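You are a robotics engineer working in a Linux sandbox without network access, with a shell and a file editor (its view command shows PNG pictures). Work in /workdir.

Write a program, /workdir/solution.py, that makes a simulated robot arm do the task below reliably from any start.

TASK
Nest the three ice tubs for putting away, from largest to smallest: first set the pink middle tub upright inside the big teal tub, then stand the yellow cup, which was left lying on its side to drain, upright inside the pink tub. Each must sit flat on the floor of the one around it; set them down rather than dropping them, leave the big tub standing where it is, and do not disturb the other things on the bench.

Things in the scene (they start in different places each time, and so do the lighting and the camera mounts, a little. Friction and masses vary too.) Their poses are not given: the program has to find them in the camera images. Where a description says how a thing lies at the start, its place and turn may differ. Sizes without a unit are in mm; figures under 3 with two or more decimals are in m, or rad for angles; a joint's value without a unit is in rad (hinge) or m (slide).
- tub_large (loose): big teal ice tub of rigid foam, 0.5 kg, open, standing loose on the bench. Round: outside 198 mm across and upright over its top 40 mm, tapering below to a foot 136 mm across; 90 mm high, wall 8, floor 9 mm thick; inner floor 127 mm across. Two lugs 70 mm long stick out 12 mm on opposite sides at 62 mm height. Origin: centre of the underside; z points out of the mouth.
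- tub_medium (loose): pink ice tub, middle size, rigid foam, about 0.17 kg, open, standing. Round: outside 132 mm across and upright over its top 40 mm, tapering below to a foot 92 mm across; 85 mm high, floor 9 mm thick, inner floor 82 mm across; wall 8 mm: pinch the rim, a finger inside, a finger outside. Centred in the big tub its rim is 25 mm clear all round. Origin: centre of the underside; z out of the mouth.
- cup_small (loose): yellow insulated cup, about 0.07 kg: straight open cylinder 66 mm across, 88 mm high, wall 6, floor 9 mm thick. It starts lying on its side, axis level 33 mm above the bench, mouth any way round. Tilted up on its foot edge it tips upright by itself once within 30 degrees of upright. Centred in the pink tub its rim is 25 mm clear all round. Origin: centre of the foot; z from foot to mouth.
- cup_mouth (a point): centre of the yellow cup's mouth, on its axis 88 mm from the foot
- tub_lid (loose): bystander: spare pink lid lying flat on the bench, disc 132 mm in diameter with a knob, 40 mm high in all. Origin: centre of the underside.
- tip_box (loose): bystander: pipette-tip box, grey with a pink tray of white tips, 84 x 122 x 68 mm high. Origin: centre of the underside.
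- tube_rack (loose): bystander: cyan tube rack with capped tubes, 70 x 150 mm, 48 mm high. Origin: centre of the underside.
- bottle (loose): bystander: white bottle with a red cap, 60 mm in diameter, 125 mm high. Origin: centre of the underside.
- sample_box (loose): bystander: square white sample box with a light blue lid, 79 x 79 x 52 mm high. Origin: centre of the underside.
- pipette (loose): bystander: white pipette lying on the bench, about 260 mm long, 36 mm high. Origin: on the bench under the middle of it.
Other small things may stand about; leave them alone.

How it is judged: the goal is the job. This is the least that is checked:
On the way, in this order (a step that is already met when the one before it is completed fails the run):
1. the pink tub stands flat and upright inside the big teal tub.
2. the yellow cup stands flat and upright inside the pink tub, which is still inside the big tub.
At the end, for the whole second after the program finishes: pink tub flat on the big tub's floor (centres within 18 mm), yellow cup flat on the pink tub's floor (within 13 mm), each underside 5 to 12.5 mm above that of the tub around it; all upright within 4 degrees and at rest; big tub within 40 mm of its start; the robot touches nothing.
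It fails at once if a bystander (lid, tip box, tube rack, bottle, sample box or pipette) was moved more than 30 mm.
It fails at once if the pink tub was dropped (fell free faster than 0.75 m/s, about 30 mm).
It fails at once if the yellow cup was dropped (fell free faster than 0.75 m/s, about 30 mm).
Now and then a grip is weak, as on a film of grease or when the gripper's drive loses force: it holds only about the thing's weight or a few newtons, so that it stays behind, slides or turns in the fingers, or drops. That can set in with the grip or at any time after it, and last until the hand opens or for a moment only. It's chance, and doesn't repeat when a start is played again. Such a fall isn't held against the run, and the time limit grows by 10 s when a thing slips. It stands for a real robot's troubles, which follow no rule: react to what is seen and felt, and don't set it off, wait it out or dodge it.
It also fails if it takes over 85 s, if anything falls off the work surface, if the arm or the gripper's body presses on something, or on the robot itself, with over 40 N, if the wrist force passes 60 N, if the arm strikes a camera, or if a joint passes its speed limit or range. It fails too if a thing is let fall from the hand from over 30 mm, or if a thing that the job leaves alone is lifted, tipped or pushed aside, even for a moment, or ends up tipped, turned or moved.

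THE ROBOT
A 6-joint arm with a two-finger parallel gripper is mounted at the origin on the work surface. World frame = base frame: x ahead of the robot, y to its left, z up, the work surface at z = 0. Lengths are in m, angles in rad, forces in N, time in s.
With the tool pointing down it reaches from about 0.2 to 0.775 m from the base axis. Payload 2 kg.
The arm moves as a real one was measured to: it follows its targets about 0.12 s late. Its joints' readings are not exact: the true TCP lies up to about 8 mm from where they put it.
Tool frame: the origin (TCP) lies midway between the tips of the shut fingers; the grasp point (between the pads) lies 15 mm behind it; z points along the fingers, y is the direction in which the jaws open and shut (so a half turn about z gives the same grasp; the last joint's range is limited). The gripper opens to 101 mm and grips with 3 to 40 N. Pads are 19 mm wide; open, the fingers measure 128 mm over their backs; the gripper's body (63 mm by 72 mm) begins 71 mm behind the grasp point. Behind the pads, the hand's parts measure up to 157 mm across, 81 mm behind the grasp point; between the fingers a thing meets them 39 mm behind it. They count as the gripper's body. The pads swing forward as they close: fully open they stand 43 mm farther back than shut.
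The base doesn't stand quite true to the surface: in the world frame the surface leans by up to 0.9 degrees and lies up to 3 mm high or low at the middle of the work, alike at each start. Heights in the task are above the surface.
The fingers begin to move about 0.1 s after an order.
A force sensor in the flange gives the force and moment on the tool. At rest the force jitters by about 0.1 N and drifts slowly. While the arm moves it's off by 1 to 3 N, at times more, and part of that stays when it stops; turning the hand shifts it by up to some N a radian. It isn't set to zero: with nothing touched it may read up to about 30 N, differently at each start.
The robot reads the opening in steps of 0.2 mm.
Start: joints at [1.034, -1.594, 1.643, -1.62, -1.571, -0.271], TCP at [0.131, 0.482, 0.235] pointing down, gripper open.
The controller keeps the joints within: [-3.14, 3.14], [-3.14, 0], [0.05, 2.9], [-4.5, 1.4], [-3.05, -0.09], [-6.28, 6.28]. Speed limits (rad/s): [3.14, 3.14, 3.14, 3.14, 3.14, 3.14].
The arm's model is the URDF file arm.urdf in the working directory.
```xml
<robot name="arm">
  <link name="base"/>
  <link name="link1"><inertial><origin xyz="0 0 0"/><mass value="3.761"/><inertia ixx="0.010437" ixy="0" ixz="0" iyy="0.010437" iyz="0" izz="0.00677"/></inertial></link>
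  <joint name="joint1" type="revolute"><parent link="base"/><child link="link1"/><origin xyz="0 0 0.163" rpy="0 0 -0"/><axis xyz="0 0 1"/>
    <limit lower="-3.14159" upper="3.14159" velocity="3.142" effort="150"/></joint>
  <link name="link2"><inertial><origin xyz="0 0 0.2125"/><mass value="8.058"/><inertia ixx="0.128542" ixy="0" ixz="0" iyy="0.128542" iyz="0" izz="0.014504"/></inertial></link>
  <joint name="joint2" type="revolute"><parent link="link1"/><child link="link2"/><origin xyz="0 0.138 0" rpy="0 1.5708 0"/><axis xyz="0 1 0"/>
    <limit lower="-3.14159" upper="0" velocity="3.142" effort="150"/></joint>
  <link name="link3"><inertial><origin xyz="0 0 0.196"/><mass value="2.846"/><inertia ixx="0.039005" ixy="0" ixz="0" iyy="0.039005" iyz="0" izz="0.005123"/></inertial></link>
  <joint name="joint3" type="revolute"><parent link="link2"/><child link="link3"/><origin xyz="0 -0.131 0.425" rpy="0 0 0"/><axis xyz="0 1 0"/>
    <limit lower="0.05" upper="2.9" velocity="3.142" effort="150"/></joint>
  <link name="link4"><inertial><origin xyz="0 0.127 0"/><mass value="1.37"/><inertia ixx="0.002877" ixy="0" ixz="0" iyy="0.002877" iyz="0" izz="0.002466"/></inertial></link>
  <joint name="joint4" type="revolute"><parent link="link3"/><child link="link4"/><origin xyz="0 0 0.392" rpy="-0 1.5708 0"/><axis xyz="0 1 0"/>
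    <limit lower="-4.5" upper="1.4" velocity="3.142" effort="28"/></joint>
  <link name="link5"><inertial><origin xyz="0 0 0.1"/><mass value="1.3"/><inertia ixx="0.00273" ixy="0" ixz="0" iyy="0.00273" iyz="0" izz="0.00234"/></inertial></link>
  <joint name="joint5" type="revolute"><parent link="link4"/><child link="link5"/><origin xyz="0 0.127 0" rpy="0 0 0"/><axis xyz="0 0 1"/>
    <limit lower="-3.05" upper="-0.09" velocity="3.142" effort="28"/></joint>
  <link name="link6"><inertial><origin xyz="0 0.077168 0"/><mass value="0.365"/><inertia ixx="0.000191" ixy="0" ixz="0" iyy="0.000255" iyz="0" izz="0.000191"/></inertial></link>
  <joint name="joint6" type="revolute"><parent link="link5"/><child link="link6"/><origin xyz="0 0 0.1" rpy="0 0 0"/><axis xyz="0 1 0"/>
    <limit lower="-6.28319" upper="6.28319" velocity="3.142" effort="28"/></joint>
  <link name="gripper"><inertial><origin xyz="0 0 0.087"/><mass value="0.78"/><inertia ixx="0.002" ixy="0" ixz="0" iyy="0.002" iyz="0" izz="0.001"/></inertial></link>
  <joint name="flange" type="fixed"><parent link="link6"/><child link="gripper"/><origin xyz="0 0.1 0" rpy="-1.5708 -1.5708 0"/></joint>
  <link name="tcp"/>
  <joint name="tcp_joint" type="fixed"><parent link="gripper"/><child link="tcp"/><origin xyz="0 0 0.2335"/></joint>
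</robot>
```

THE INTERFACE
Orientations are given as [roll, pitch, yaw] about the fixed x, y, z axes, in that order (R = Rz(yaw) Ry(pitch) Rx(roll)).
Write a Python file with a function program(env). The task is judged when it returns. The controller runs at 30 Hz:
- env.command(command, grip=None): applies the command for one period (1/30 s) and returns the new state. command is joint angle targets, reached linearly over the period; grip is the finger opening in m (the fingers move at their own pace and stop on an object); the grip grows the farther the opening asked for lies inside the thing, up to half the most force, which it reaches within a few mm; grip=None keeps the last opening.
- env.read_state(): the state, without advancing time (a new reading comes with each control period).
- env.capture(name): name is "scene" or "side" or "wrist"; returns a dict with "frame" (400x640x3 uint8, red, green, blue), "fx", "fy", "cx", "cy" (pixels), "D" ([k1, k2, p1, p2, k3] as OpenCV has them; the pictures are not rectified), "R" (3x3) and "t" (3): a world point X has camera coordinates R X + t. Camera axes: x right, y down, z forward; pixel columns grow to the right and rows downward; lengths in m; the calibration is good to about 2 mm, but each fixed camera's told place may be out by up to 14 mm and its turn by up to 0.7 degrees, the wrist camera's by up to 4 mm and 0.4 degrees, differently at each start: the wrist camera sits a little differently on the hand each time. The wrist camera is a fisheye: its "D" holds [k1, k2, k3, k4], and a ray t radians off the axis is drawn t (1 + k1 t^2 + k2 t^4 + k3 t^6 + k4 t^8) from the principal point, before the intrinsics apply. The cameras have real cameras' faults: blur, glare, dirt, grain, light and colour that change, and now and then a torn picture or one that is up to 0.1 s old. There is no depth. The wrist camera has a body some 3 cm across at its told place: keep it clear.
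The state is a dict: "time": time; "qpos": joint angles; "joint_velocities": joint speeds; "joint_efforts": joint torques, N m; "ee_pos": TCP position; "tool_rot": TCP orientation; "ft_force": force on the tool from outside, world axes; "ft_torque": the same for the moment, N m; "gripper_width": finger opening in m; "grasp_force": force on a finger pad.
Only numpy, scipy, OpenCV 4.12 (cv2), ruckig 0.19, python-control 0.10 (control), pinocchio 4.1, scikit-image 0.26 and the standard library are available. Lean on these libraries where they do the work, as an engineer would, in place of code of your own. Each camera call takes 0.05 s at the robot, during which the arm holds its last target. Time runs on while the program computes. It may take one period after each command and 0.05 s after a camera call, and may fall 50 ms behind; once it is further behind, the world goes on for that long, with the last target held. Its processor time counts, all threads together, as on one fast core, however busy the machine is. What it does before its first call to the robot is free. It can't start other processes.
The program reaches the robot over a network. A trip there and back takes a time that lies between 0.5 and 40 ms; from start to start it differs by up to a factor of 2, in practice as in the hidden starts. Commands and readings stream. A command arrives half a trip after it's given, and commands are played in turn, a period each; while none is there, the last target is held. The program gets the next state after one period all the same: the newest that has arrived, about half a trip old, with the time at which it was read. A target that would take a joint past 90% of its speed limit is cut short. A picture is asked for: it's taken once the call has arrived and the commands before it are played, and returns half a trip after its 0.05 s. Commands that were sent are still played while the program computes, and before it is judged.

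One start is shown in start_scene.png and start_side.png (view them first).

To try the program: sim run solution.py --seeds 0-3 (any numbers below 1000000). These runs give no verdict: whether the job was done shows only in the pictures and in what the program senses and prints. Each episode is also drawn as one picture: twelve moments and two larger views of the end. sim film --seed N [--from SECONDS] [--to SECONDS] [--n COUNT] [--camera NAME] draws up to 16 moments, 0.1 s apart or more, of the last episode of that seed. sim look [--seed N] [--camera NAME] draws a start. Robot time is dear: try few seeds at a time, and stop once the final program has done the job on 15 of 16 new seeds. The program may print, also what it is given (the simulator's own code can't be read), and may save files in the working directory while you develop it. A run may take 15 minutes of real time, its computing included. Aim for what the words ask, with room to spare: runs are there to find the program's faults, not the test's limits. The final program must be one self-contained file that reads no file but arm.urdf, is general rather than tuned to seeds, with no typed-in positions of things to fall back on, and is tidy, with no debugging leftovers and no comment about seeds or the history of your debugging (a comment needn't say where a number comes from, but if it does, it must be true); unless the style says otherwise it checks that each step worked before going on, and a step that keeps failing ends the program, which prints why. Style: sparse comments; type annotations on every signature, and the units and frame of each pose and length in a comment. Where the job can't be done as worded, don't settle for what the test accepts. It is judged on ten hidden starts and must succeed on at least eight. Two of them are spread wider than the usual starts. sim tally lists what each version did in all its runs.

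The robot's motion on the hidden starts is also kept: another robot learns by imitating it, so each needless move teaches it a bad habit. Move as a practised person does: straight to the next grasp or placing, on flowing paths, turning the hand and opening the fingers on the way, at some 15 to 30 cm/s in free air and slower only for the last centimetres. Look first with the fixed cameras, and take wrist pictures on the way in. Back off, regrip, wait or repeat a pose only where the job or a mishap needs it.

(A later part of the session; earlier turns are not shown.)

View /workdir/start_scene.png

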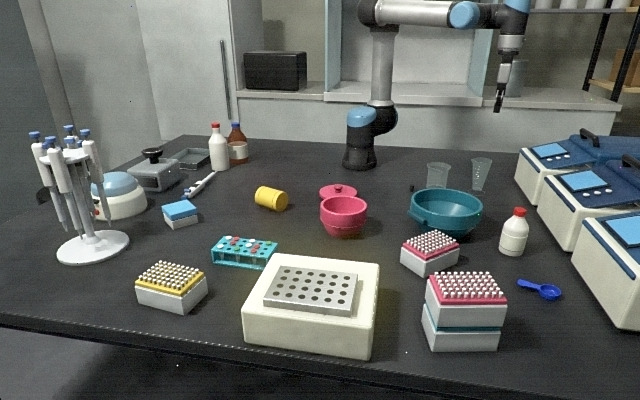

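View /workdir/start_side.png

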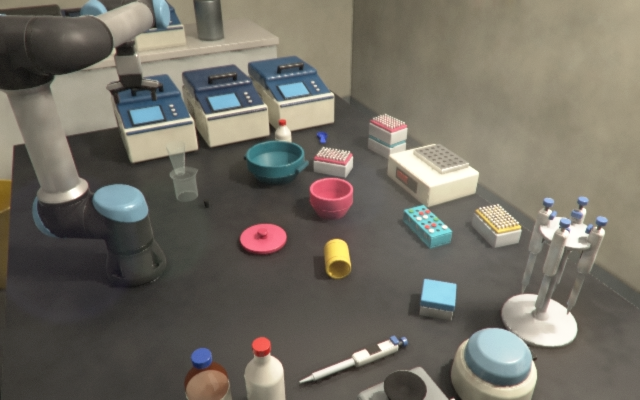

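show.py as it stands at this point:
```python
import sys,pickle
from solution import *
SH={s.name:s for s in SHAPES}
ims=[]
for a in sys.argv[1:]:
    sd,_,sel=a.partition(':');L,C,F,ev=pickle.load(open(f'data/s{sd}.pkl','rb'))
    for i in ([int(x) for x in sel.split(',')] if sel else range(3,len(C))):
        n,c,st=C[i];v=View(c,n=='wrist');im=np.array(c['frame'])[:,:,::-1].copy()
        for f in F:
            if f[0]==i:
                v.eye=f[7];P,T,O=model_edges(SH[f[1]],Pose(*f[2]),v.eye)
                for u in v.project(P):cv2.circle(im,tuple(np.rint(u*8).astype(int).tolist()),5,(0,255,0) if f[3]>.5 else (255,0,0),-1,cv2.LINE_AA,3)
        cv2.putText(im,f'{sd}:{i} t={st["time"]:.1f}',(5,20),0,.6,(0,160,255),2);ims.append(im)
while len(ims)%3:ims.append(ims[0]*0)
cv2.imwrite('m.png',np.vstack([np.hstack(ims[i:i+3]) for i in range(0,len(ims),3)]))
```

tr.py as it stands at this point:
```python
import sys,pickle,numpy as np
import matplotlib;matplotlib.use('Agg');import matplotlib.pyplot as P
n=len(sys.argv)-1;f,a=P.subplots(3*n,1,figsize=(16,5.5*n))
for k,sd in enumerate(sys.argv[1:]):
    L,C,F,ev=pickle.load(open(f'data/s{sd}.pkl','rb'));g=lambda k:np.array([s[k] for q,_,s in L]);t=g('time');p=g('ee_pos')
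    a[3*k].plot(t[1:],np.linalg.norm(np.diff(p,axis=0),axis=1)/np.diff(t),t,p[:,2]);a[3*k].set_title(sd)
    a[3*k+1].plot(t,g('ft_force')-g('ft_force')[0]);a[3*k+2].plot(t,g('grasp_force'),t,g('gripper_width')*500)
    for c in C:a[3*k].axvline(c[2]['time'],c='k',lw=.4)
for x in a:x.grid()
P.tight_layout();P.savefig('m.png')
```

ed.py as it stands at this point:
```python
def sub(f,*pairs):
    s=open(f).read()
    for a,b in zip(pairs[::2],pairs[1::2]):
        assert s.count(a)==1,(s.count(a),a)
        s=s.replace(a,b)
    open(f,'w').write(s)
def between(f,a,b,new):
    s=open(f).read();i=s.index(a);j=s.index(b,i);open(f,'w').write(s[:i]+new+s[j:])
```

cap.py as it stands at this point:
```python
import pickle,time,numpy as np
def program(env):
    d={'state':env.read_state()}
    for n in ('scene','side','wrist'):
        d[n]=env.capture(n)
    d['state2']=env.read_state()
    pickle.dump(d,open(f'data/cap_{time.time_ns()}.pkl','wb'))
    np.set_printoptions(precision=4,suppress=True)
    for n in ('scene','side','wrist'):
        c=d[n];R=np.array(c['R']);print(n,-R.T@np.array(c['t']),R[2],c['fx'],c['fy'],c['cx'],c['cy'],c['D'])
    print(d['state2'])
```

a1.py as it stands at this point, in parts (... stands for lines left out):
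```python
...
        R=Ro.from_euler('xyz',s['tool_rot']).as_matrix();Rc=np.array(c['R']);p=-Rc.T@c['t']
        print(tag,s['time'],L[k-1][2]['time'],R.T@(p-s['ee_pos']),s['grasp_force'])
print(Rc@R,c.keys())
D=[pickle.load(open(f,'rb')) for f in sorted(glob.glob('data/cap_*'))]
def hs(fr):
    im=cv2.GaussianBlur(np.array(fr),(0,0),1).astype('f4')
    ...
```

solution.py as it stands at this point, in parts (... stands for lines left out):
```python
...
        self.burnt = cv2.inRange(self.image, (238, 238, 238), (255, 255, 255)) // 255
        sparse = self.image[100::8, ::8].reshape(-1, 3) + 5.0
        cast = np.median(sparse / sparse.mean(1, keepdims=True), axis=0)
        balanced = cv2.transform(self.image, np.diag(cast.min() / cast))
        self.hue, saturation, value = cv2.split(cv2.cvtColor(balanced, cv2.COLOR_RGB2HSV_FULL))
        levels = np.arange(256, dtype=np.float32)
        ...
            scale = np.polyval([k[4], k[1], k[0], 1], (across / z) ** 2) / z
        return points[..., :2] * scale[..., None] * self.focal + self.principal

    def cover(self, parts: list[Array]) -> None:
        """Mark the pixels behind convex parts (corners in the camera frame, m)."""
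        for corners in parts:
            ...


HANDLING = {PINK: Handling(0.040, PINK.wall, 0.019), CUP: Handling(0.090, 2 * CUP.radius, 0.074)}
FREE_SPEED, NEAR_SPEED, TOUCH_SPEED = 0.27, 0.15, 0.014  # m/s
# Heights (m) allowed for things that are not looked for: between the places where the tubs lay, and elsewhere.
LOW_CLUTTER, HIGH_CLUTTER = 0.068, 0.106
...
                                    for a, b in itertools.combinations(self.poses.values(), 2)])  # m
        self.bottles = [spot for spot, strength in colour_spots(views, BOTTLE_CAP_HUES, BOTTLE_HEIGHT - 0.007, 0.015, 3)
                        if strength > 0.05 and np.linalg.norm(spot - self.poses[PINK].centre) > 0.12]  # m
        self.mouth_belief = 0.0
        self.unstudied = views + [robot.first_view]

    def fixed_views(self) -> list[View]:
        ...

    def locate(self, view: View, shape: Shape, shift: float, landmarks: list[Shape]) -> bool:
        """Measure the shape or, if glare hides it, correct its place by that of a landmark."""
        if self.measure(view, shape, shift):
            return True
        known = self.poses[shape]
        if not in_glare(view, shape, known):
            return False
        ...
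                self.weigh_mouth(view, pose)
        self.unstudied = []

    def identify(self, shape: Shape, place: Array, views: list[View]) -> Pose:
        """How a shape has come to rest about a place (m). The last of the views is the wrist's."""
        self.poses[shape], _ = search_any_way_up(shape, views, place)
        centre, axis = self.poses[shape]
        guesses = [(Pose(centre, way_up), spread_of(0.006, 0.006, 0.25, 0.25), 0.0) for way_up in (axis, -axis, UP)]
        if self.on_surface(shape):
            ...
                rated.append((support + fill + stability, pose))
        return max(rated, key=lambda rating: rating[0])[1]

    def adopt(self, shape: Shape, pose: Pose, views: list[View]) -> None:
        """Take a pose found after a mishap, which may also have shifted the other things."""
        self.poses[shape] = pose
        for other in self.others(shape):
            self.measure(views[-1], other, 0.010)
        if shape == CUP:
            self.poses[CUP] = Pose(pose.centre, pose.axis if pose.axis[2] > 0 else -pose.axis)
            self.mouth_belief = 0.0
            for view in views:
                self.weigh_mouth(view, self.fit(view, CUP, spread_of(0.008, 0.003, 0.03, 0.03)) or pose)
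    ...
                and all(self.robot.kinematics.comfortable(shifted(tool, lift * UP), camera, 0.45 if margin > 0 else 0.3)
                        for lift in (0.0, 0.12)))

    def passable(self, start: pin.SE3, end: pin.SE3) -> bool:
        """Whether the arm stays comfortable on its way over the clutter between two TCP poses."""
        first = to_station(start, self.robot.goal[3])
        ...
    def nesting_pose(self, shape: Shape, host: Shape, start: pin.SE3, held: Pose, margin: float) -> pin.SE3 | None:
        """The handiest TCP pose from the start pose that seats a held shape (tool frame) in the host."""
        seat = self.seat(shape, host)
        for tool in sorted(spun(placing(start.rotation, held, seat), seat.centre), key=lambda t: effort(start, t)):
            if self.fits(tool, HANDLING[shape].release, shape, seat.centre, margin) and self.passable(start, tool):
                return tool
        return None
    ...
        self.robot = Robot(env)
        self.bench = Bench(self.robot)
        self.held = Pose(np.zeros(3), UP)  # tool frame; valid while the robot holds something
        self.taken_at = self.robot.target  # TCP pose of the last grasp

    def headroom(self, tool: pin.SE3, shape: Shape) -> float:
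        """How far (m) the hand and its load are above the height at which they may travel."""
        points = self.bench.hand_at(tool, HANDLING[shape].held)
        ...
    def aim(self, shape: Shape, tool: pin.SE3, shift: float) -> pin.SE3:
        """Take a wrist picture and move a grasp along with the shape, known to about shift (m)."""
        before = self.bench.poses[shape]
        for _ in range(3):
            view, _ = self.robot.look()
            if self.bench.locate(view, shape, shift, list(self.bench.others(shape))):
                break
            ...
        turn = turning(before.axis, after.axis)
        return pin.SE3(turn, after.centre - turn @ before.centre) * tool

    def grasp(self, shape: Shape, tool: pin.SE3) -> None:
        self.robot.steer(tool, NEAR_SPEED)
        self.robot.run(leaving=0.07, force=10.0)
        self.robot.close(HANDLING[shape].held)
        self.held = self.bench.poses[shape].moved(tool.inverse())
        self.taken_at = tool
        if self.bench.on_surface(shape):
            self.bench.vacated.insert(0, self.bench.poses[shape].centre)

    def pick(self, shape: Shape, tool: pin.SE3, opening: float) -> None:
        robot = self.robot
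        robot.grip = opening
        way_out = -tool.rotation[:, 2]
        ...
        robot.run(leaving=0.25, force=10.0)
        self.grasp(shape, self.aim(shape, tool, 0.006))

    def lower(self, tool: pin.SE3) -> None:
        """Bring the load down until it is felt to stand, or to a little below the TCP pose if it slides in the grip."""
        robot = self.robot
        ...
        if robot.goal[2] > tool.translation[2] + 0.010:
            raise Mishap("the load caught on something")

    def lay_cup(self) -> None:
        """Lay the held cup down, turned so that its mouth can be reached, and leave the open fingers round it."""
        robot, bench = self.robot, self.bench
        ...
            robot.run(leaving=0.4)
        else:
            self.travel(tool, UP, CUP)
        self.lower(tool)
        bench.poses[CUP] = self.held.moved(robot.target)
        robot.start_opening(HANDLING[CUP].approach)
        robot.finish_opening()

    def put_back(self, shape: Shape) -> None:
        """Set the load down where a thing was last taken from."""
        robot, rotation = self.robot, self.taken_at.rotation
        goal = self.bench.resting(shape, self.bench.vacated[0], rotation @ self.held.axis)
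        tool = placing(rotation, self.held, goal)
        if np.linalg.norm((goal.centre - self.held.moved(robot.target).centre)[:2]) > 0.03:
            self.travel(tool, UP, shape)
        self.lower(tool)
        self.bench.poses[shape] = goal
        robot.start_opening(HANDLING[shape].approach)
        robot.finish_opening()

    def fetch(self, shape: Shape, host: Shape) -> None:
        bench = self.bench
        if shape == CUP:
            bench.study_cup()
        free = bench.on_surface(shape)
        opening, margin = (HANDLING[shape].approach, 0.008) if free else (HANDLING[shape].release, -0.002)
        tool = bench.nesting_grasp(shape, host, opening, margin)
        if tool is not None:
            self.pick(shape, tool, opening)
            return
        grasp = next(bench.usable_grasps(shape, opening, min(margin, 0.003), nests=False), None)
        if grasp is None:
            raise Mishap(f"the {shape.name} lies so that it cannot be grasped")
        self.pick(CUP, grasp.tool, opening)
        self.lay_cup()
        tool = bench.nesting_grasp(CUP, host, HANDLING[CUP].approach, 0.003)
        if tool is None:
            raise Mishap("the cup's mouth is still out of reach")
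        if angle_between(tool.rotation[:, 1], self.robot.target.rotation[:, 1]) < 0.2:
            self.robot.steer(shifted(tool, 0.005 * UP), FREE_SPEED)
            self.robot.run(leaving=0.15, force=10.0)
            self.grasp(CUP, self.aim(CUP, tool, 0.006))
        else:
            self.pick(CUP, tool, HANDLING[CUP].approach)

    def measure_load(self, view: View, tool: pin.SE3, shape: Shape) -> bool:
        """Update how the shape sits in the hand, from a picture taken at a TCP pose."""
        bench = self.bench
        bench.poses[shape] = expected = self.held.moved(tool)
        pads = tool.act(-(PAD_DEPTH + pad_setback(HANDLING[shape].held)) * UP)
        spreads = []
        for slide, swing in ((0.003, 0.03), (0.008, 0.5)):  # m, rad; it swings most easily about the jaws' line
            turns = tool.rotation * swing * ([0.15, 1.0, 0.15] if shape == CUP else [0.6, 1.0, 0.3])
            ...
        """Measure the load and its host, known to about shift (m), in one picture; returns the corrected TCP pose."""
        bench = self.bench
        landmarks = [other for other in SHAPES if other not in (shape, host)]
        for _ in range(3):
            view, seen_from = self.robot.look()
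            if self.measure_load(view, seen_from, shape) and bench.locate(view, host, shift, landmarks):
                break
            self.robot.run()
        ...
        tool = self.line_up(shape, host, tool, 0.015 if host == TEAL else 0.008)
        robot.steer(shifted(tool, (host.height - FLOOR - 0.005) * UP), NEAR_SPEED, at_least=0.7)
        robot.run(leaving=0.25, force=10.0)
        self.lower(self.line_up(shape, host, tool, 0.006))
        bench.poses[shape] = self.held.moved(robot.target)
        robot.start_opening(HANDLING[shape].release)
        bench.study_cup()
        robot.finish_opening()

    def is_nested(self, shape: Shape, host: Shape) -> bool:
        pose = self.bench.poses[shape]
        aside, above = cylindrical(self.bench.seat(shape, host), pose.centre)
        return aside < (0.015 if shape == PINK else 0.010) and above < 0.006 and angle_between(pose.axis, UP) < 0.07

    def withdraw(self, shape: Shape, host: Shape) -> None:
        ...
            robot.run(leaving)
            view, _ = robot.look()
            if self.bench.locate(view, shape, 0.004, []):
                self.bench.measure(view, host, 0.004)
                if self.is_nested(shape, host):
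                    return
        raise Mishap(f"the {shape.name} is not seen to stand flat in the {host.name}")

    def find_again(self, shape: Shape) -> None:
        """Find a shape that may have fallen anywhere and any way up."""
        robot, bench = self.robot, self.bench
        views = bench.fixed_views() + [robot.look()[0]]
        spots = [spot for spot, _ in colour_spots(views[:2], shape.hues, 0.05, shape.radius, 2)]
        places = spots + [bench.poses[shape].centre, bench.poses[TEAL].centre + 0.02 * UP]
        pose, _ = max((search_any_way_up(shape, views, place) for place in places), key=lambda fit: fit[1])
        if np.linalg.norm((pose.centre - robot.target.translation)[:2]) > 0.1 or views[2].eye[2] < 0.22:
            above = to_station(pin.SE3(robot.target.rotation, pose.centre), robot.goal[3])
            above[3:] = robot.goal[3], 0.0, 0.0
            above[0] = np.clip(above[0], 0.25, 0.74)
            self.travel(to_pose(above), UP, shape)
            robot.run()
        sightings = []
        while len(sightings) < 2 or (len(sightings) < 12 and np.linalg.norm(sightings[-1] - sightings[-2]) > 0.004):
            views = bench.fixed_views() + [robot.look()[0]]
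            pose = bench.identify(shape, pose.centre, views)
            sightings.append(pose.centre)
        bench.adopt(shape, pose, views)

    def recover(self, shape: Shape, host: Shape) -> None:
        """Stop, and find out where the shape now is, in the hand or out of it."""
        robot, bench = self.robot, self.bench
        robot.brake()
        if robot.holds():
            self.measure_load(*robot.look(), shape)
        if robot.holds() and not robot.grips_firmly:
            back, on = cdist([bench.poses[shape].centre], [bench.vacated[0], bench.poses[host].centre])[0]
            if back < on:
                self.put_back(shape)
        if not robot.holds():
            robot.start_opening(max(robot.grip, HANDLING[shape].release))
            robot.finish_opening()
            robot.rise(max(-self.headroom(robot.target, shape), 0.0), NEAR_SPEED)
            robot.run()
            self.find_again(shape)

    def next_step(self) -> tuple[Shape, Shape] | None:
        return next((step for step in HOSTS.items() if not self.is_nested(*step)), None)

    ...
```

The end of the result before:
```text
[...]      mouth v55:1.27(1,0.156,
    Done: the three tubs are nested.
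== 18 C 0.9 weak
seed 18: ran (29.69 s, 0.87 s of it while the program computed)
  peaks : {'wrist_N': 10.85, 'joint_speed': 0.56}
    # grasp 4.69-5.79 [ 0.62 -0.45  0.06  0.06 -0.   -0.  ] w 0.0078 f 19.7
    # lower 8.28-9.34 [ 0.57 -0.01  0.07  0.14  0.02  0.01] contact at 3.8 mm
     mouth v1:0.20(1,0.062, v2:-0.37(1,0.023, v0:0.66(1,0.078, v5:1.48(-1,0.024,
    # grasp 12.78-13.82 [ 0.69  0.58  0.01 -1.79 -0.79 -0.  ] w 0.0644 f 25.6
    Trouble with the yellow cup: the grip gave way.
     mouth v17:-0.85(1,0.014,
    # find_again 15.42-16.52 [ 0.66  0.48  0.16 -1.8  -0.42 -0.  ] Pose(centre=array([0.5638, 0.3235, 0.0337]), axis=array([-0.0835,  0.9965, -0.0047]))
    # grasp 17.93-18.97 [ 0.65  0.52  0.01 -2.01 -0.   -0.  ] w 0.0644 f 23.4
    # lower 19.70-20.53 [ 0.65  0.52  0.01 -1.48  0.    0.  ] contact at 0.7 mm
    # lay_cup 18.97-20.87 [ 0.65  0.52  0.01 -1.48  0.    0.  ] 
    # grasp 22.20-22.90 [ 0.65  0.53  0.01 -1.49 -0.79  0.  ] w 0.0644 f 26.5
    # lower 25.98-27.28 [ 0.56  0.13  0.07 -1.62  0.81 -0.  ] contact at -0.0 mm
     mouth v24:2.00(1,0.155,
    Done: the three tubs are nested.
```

```bash
cd /workdir; grep 'teal\|pink' data/s11.log | cut -c1-130 | sed -n 7,22p;  grep -A14 'gave way' data/s13.log | cut -c1-150; python show.py 13:13,16,22,31,40,49,50,55,61; cp m.png m2.png; python tr.py 17 7
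```

View /workdir/m2.png

View /workdir/m.png

```text
    #  11.61 v7 pink tub [0.449  0.0744 0.0483] d[-0.3 -0.4  0.1] tilt 1.0 da 1.0 sup [0.85, 0.85]
    #  11.61 v7 teal tub [0.4495 0.0756 0.0386] d[ 0.2  0.7 -2.9] tilt 0.1 da 0.0 sup [0.89, 0.88]
    #  20.00 v18 teal tub [0.4495 0.0756 0.0386] d[0. 0. 0.] tilt 0.1 da 0.0 sup [0.0, 0.0]
    #  20.00 v18 pink tub [0.449  0.0744 0.0483] d[0. 0. 0.] tilt 1.0 da 0.0 sup [0.0, 0.0]
    #  30.98 v22 pink tub [0.4468 0.0774 0.0509] d[-2.1  3.   2.6] tilt 1.0 da 0.6 sup [0.87, 0.88]
    #  31.50 v23 pink tub [0.4475 0.0778 0.0511] d[0.6 0.4 0.2] tilt 1.3 da 0.3 sup [0.84, 0.82]
    #  33.54 v24 pink tub [0.4475 0.0788 0.0514] d[0.1 1.1 0.2] tilt 0.6 da 0.7 sup [0.73, 0.57]
    #  34.82 v25 pink tub [0.4486 0.0785 0.0499] d[ 1.1 -0.4 -1.5] tilt 1.0 da 0.4 sup [0.9, 0.9]
    #  35.33 v26 pink tub [0.4489 0.0787 0.049 ] d[ 0.3  0.2 -0.8] tilt 1.2 da 0.3 sup [0.97, 0.95]
    #  37.02 v27 pink tub [0.4491 0.078  0.1362] d[-0.3  0.  -0.4] tilt 1.1 da 0.4 sup [0.96, 0.96]
    #  37.02 v27 teal tub [0.4495 0.0789 0.0401] d[0.  3.3 1.5] tilt 0.0 da 0.0 sup [0.92, 0.91]
    #  37.54 v28 pink tub [0.4495 0.0772 0.145 ] d[ 0.1 -0.   0.2] tilt 0.3 da 0.2 sup [0.96, 0.96]
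    #  37.54 v28 teal tub [0.4495 0.0792 0.0406] d[-0.1  0.4  0.5] tilt 0.0 da 0.0 sup [0.94, 0.94]
    #  39.47 v29 pink tub [0.4485 0.0796 0.0491] d[-0.9  0.4 -1.1] tilt 1.1 da 1.1 sup [0.96, 0.95]
    #  39.47 v29 teal tub [0.4497 0.0791 0.0403] d[ 0.2 -0.2 -0.3] tilt 0.0 da 0.0 sup [0.92, 0.92]
    Trouble with the yellow cup: the grip gave way.
    #  14.29 v10 yellow cup [ 0.5357 -0.0286  0.1746] d[-1.1  4.9 -3.2] tilt 47.2 da 1.4 sup [0.87, 0.82]
    #   mouth v10 0.00 None axis [0.2 0.7 0.7]
    Trouble with the yellow cup: the grip gave way.
    # travel 15.66-16.36 [ 0.57  0.06  0.1  -1.8   0.    0.  ] 
    #  21.31 v49 teal tub [ 0.481  -0.1541  0.0431] d[-3.6  1.2  0.5] tilt 0.0 da 0.0 sup [0.9, 0.87]
    #  21.31 v49 pink tub [ 0.4804 -0.1521  0.0521] d[-2.7  3.   0.8] tilt 0.9 da 0.7 sup [0.75, 0.73]
    #  21.39 v47 yellow cup [0.3663 0.0207 0.0213] d[-6.7 -5.8  2.2] tilt 89.7 da 0.3 sup [0.45, 0.39, 0.38, 0.44, 0.44, 0.45, 0.46, 0.46]
    #   mouth v47 0.00 None axis [-0.9  0.4 -0. ]
    #  21.39 v48 yellow cup [0.3625 0.0242 0.0181] d[-10.6  -2.2  -1. ] tilt 89.7 da 0.2 sup [0.6, 0.61, 0.55, 0.6, 0.6, 0.61, 0.6, 0.55]
    #   mouth v48 0.00 None axis [ 0.9 -0.4  0. ]
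    #  21.48 v49 yellow cup [0.3736 0.0256 0.0176] d[ 0.5 -0.9 -1.5] tilt 90.1 da 0.2 sup [0.43, 0.42, 0.4, 0.4, 0.42, 0.41, 0.42, 0.41]
    #   mouth v49 0.00 None axis [-0.9  0.4 -0. ]
    # find_again 15.36-21.48 [ 0.57  0.06  0.1  -1.8   0.    0.  ] Pose(centre=array([0.3731, 0.0265, 0.0191]), axis=array([ 0.8973, -0.4414,  0.0013]
    # travel 21.48-22.98 [ 0.37  0.07  0.1  -3.67  0.    0.  ] 
    #  23.05 v50 yellow cup [0.3722 0.034  0.0193] d[-0.8  7.5  0.2] tilt 89.9 da 0.7 sup [0.44, 0.42, 0.34, 0.45, 0.47, 0.35, 0.38, 0.33]
    #  23.42 v51 yellow cup [0.3726 0.004  0.0201] d[ -0.5 -22.5   0.9] tilt 89.9 da 0.4 sup [0.36, 0.36, 0.36, 0.35, 0.39, 0.26, 0.28, 0.4]
    #  23.47 v52 yellow cup [0.3775 0.0082 0.0189] d[  4.4 -18.3  -0.2] tilt 89.9 da 1.4 sup [0.37, 0.37, 0.37, 0.34, 0.4, 0.34, 0.31, 0.41]
```

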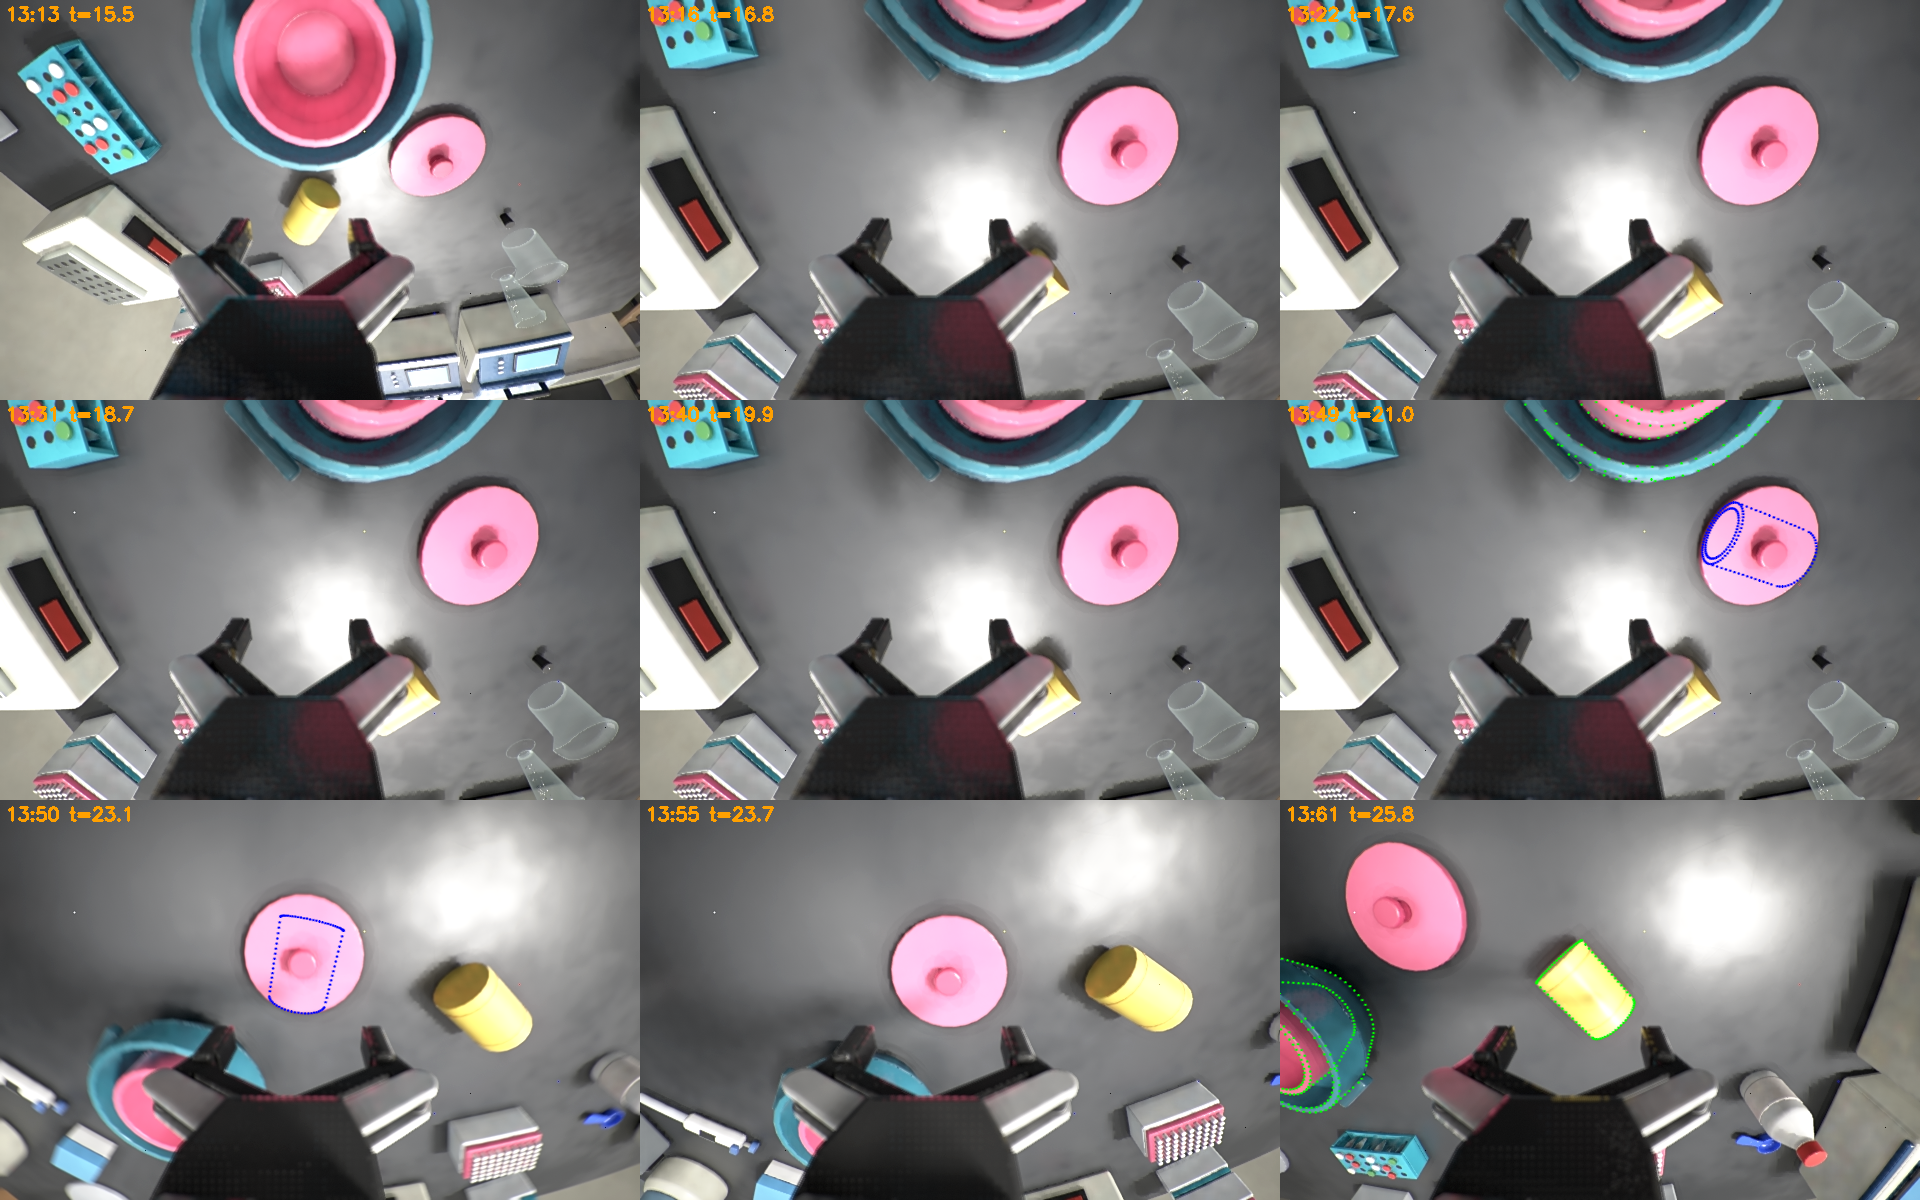

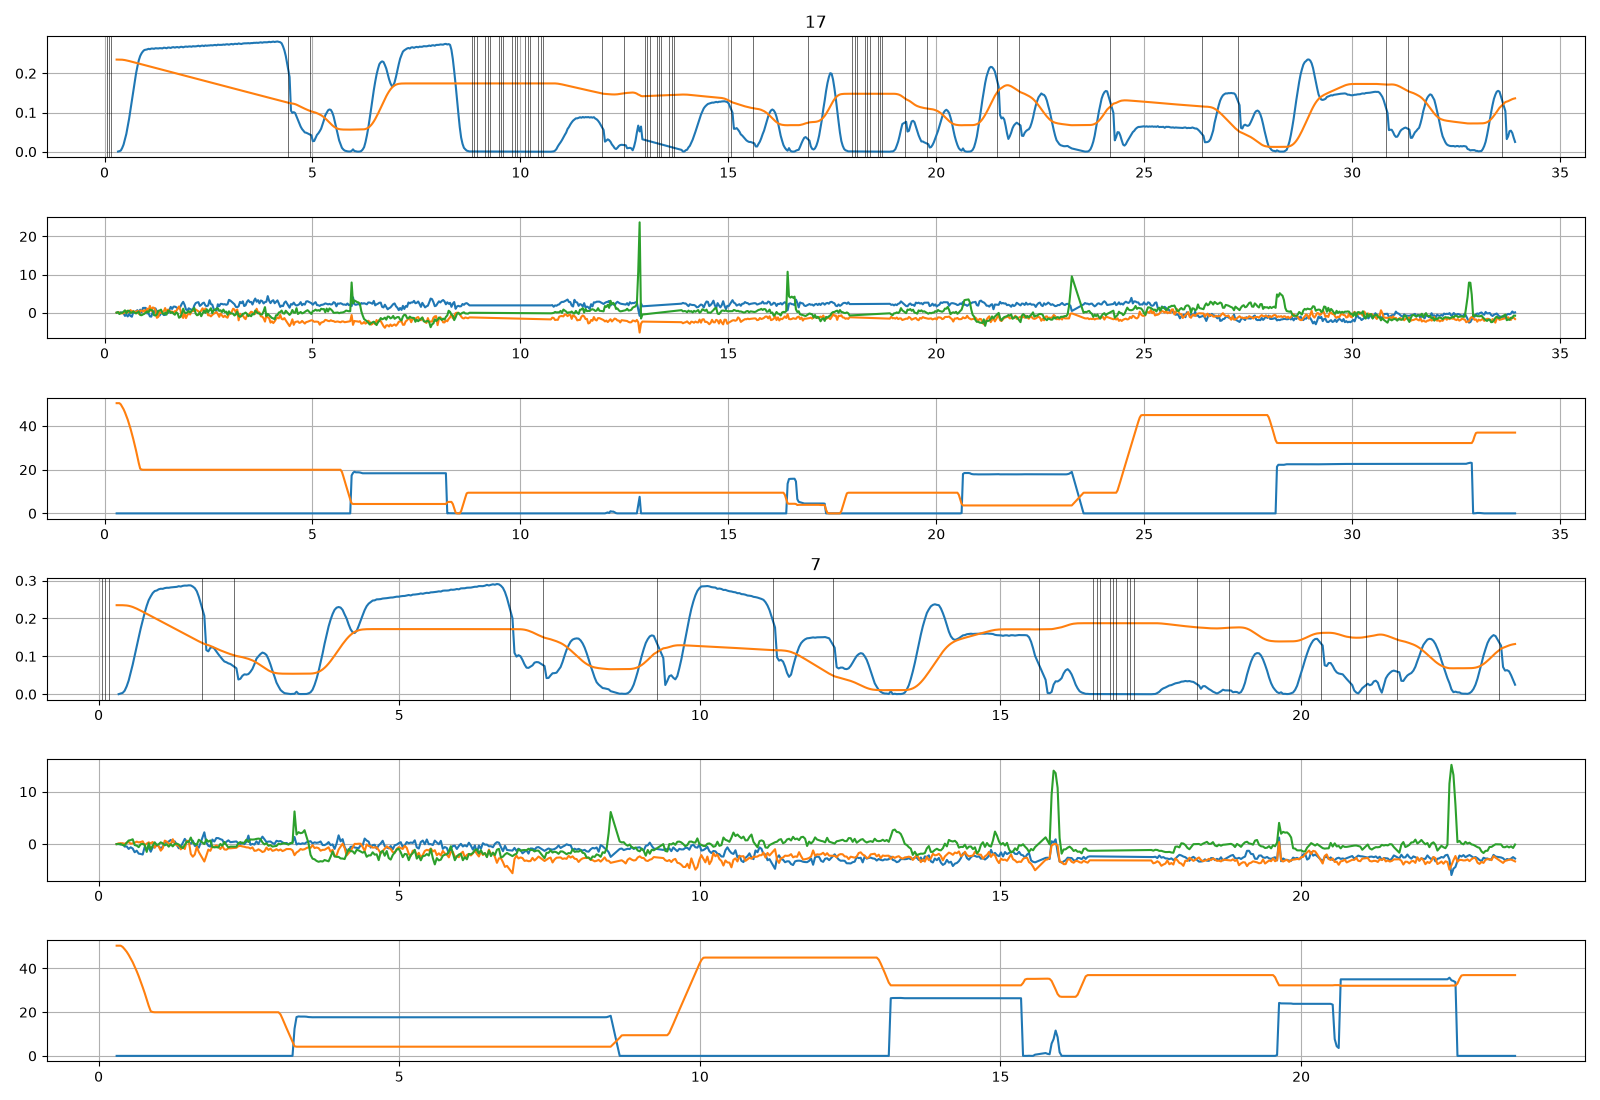

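```bash
cd /workdir; python - <<'E' 2>&1
from ed import *
f='src/p2.py'
between(f,"    def find_again(","    def next_step",'''    def find_again(self, shape: Shape) -> None:
        """Find a shape that may have fallen anywhere and any way up, once it has stopped rolling."""
        robot, bench = self.robot, self.bench
        for _ in range(15):
            before = bench.poses[shape].centre
            views = bench.fixed_views() + [robot.look()[0]]
            bench.poses[shape] = pose = bench.identify(shape, views)
            if np.linalg.norm(pose.centre - before) > 0.007:
                continue
            if np.linalg.norm((pose.centre - robot.target.translation)[:2]) < 0.1 and views[-1].eye[2] > 0.22:
                break
            x, y, z = pose.centre
            self.travel(to_pose(np.array([np.clip(np.hypot(x, y), 0.25, 0.74), np.arctan2(y, x), z,
                                          robot.goal[3], 0.0, 0.0])), UP, shape)
            robot.run()
        bench.adopt(shape, views)

    def recover(self, shape: Shape, host: Shape) -> None:
        """Stop, and find out where the shape now is, in the hand or out of it."""
        robot, bench = self.robot, self.bench
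        robot.brake()
        while robot.holds() and robot.slack_periods:
            robot.tick()
        if robot.holds():
            self.measure_load(*robot.look(), shape)
        if robot.holds() and not robot.grips_firmly:
            back, on = (np.linalg.norm((pose.centre - bench.poses[shape].centre)[:2])
                        for pose in (self.taken_from, bench.poses[host]))
            if back < max(on, 0.03):
                self.put_back(shape)
        if not robot.holds():
            robot.start_opening(max(robot.grip, HANDLING[shape].release))
            robot.finish_opening()
            robot.rise(max(-self.headroom(robot.target, shape), 0.0), NEAR_SPEED)
            robot.run()
            self.find_again(shape)

''')
between(f,"    def grasp(","    def pick(",'''    def grasp(self, shape: Shape, tool: pin.SE3) -> None:
        robot, bench = self.robot, self.bench
        robot.steer(tool, NEAR_SPEED if bench.on_surface(shape) and not bench.dazzled else WARY_SPEED)
        robot.run(leaving=0.07, force=10.0)
        robot.close(HANDLING[shape].held)
        self.taken_at, self.taken_from = tool, bench.poses[shape]
        self.held = self.taken_from.moved(tool.inverse())
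        if bench.on_surface(shape):
            bench.vacated.insert(0, self.taken_from.centre)

''')
between(f,"    def lower(","    def lay_cup(",'''    def lower(self, tool: pin.SE3) -> bool:
        """Bring the load down until it is felt to stand, at most a little below a TCP pose; false if it caught early."""
        robot = self.robot
        slow_from = float(np.clip(robot.goal[2] - tool.translation[2], 0.0, 0.008))  # m
        arrival = robot.steer(shifted(tool, slow_from * UP), WARY_SPEED if self.bench.dazzled else NEAR_SPEED)
        creep = robot.rise(-slow_from - 0.009, TOUCH_SPEED, delay=max(arrival - 0.25, 0.0))
        if not robot.run_until_touch(7.0, leaving=creep - arrival):
            robot.run_until_touch(3.0)
        return robot.goal[2] < tool.translation[2] + 0.012

    def let_go(self, shape: Shape, opening: float) -> None:
        self.bench.poses[shape] = self.held.moved(self.robot.target)
        self.robot.start_opening(opening)
        self.bench.study_cup()
        self.robot.finish_opening()

''')
between(f,"    def put_back(","    def measure_load(",'''    def put_back(self, shape: Shape) -> None:
        """Set the load down where it was taken from."""
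        rotation = self.taken_at.rotation
        axis = rotation @ self.held.axis
        goal = Pose(self.taken_from.centre + (rest_height(shape, axis) - rest_height(shape, self.taken_from.axis)) * UP, axis)
        tool = placing(rotation, self.held, goal)
        if np.linalg.norm((goal.centre - self.held.moved(self.robot.target).centre)[:2]) > 0.03:
            self.travel(tool, UP, shape)
        self.lower(tool)
        self.let_go(shape, HANDLING[shape].release)

    def fetch(self, shape: Shape, host: Shape) -> None:
        """Get the shape into the hand so that it can be stood in the host, with less room to spare if need be."""
        bench = self.bench
        if shape == CUP:
            bench.study_cup()
        openings = np.linspace(HANDLING[shape].approach, HANDLING[shape].release, 3)
        for opening, margin in zip(openings, (0.007, 0.003, -0.002)):  # m
            tool = bench.nesting_grasp(shape, host, opening, margin)
            if tool is not None:
                self.pick(shape, tool, opening)
                return
            grasp = next(bench.usable_grasps(shape, opening, margin, nests=False), None)
            if grasp is not None:
                self.pick(CUP, grasp.tool, opening)
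                self.lay_cup()
                self.regrasp_cup()
                return
        raise Mishap("it lies so that it cannot be grasped")

    def regrasp_cup(self) -> None:
        robot = self.robot
        tool = self.bench.nesting_grasp(CUP, PINK, HANDLING[CUP].approach, 0.003)
        if tool is None:
            raise Mishap("its mouth is still out of reach")
        if angle_between(tool.rotation[:, 1], robot.target.rotation[:, 1]) < 0.2:
            robot.steer(shifted(tool, 0.005 * UP), FREE_SPEED)
            robot.run(leaving=0.15, force=10.0)
            self.grasp(CUP, self.aim(CUP, tool, 0.006))
        else:
            self.pick(CUP, tool, HANDLING[CUP].approach)

''')
sub(f,'''        self.lower(tool)
        bench.poses[CUP] = self.held.moved(robot.target)
        robot.start_opening(HANDLING[CUP].approach)
        robot.finish_opening()
''','''        self.lower(tool)
        self.let_go(CUP, HANDLING[CUP].approach)
''','''        self.lower(self.line_up(shape, host, tool, 0.006))
        bench.poses[shape] = self.held.moved(robot.target)
        robot.start_opening(HANDLING[shape].release)
        bench.study_cup()
        robot.finish_opening()
''','''        if not self.lower(self.line_up(shape, host, tool, 0.006)):
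            raise Mishap("it caught on something on the way down")
        self.let_go(shape, HANDLING[shape].release)
''',
"FREE_SPEED, NEAR_SPEED, TOUCH_SPEED = 0.27, 0.15, 0.014","FREE_SPEED, NEAR_SPEED, WARY_SPEED, TOUCH_SPEED = 0.27, 0.15, 0.04, 0.014",
"# TCP pose of the last grasp\n","# TCP pose of the last grasp\n        self.taken_from = self.bench.poses[PINK]  # the load's pose at the last grasp\n",
"        self.mouth_belief = 0.0\n        self.unstudied","        self.start_views = views\n        self.dazzled = False  # whether glare hid the thing last looked for\n        self.mouth_belief = 0.0\n        self.unstudied",
'''        if self.measure(view, shape, shift):
            return True
''','''        self.dazzled = not self.measure(view, shape, shift)
        if not self.dazzled:
            return True
''',
'''    def identify(self, shape: Shape, place: Array, views: list[View]) -> Pose:
        """How a shape has come to rest about a place (m). The last of the views is the wrist's."""
        self.poses[shape], _ = search_any_way_up(shape, views, place)
''','''    def identify(self, shape: Shape, views: list[View]) -> Pose:
        """Where and how a shape has come to rest. The last of the views is the wrist's."""
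        places = [spot for spot, _ in colour_spots(views[:-1], shape.hues, 0.05, shape.radius, 2)]
        places += [self.poses[shape].centre, self.poses[TEAL].centre + 0.02 * UP]
        self.poses[shape], _ = max((search_any_way_up(shape, views, place) for place in places), key=lambda fit: fit[1])
''',
'''    def adopt(self, shape: Shape, pose: Pose, views: list[View]) -> None:
        """Take a pose found after a mishap, which may also have shifted the other things."""
        self.poses[shape] = pose
''','''    def adopt(self, shape: Shape, views: list[View]) -> None:
        """After a mishap with the shape, measure the others again and settle which end of the cup is open."""
        pose = self.poses[shape]
''',
"above < 0.006 and angle_between(pose.axis, UP) < 0.07","above < 0.015 and angle_between(pose.axis, UP) < 0.055",
"(0.015 if shape == PINK else 0.010)","(0.015 if shape == PINK else 0.009)",
'''                self.bench.measure(view, host, 0.004)
''','''                for outer in SHAPES[:SHAPES.index(shape)]:
                    self.bench.measure(view, outer, 0.005)
''',
'''        for _ in range(3):
            view, seen_from''','''        for doubt in (1, 2, 3):
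            view, seen_from''',"bench.locate(view, host, shift, landmarks)","bench.locate(view, host, doubt * shift, landmarks)",
'''        for tool in sorted(spun(placing(start.rotation, held, seat), seat.centre), key=lambda t: effort(start, t)):
''','''        tools = spun(placing(start.rotation, held, seat), seat.centre)
        for tool in sorted(tools, key=lambda t: effort(start, t) + 3.0 * self.camera_risk(t)):
''',
'''    def passable(''','''    def camera_risk(self, tool: pin.SE3) -> float:
        """If the wrist camera hangs low at a TCP pose, the share of the ground under it that is not seen to be bare."""
        x, y, z = tool.act(self.robot.mount.translation)
        if z > 0.18:
            return 0.0
        ground = np.vstack([[x, y, 0.0] + radius * spokes(UP, 8) for radius in (0.02, 0.05)])
        bare = np.any([view.shows_bench(ground) for view in self.start_views], axis=0)
        return float(1 - (bare | (cdist(ground[:, :2], self.work_area).min(1) < 0.07)).mean())

    def passable(''')
sub('src/p1.py','''        balanced = cv2''','''        self.bench_shade = float(np.median(sparse.sum(1)))
        balanced = cv2''','''    def cover(''','''    def shows_bench(self, points: Array) -> Array:
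        """Whether each point (m) looks like the bench top, dark and grey."""
        pixels = self.project(points)
        return (sample(self.image, pixels).sum(-1) < 1.4 * self.bench_shade) & (sample(self.vividness, pixels) < 0.6)

    def cover(''')
E
cat src/p1.py src/p2.py > solution.py; sim run cap.py --seeds 24-55 | grep -c ran
cat > t2.py <<'E'
from solution import *
import pickle,glob
D=[pickle.load(open(f,'rb')) for f in sorted(glob.glob('data/cap_*'))];out=[];o2=[]
x,y=np.mgrid[0:.9:.005,-.8:.8:.005];G=np.stack([x,y,0*x],-1)
for d in D[24:]:
    class E:
        def read_state(s):return d['state']
        def capture(s,n):return d[n]
    b=Job(E()).bench;V=b.start_views
    im=np.repeat((np.any([v.shows_bench(G) for v in V],0)*200).astype('u1')[...,None],3,2)
    for s,p in b.poses.items():cv2.circle(im,(int((p.centre[1]+.8)*200),int(p.centre[0]*200)),int(s.radius*200),(0,160,0))
    for p in b.bottles:cv2.circle(im,(int((p[1]+.8)*200),int(p[0]*200)),6,(0,0,255))
    f=np.array(d['side']['frame'])[:,:,::-1].copy();b.study_cup()
    for s,p in b.poses.items():
        for u in V[1].project(model_edges(s,p,V[1].eye)[0])[::2]:cv2.circle(f,tuple(np.rint(u).astype(int).tolist()),1,(0,255,0),-1)
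    f=cv2.resize(f[110:380,200:470],(180,180),interpolation=cv2.INTER_AREA);cv2.putText(f,f'{b.mouth_belief:.1f}',(2,175),0,.5,(0,255,255));out.append(np.hstack([im,f]))
cv2.imwrite('m.png',np.vstack([np.hstack(out[i:i+4]) for i in range(0,32,4)]))
E
OMP_NUM_THREADS=1 python t2.py 2>&1; OMP_NUM_THREADS=1 python mock.py 600 2>&1 | tail -20
```

View /workdir/m.png

```text
32
Traceback (most recent call last):
  File "/workdir/t2.py", line 9, in <module>
    b=Job(E()).bench;V=b.start_views
      ~~~^^^^^
  File "/workdir/solution.py", line 976, in __init__
    self.bench = Bench(self.robot)
                 ~~~~~^^^^^^^^^^^^
  File "/workdir/solution.py", line 758, in __init__
    found = {shape: find_on_bench(views, shape, CUP.lying_tilt * (shape == CUP)) for shape in SHAPES}
                    ~~~~~~~~~~~~~^^^^^^^^^^^^^^^^^^^^^^^^^^^^^^^^^^^^^^^^^^^^^^^
  File "/workdir/solution.py", line 416, in find_on_bench
    raise Mishap(f"the {shape.name} is not to be seen")
solution.Mishap: the teal tub is not to be seen
hand 0.005 [0.002 0.002 0.005 0.005 0.005]
load 0.025 [0.023 0.023 0.025 0.026 0.028]
cam 0.169 [0.08  0.08  0.188 0.249 0.262]
dq 1.496 [0.7   0.968 1.5   1.84  2.2  ]
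lay 0.243 [0. 0. 0. 1. 1.]
cpu 0.043 [0.017 0.026 0.043 0.058 0.069]
q3 1.124 [0.472 0.666 1.139 1.553 1.643]
rb 0.318 [0.206 0.229 0.321 0.382 0.382]
turn 3.306 [0.241 1.184 3.36  5.285 9.847]
v 0.296 [0.275 0.281 0.296 0.31  0.322]
t 18.979 [14.558 15.888 18.608 23.127 27.558]
sd 299.5 [  0.    29.95 299.5  569.05 599.  ]
```

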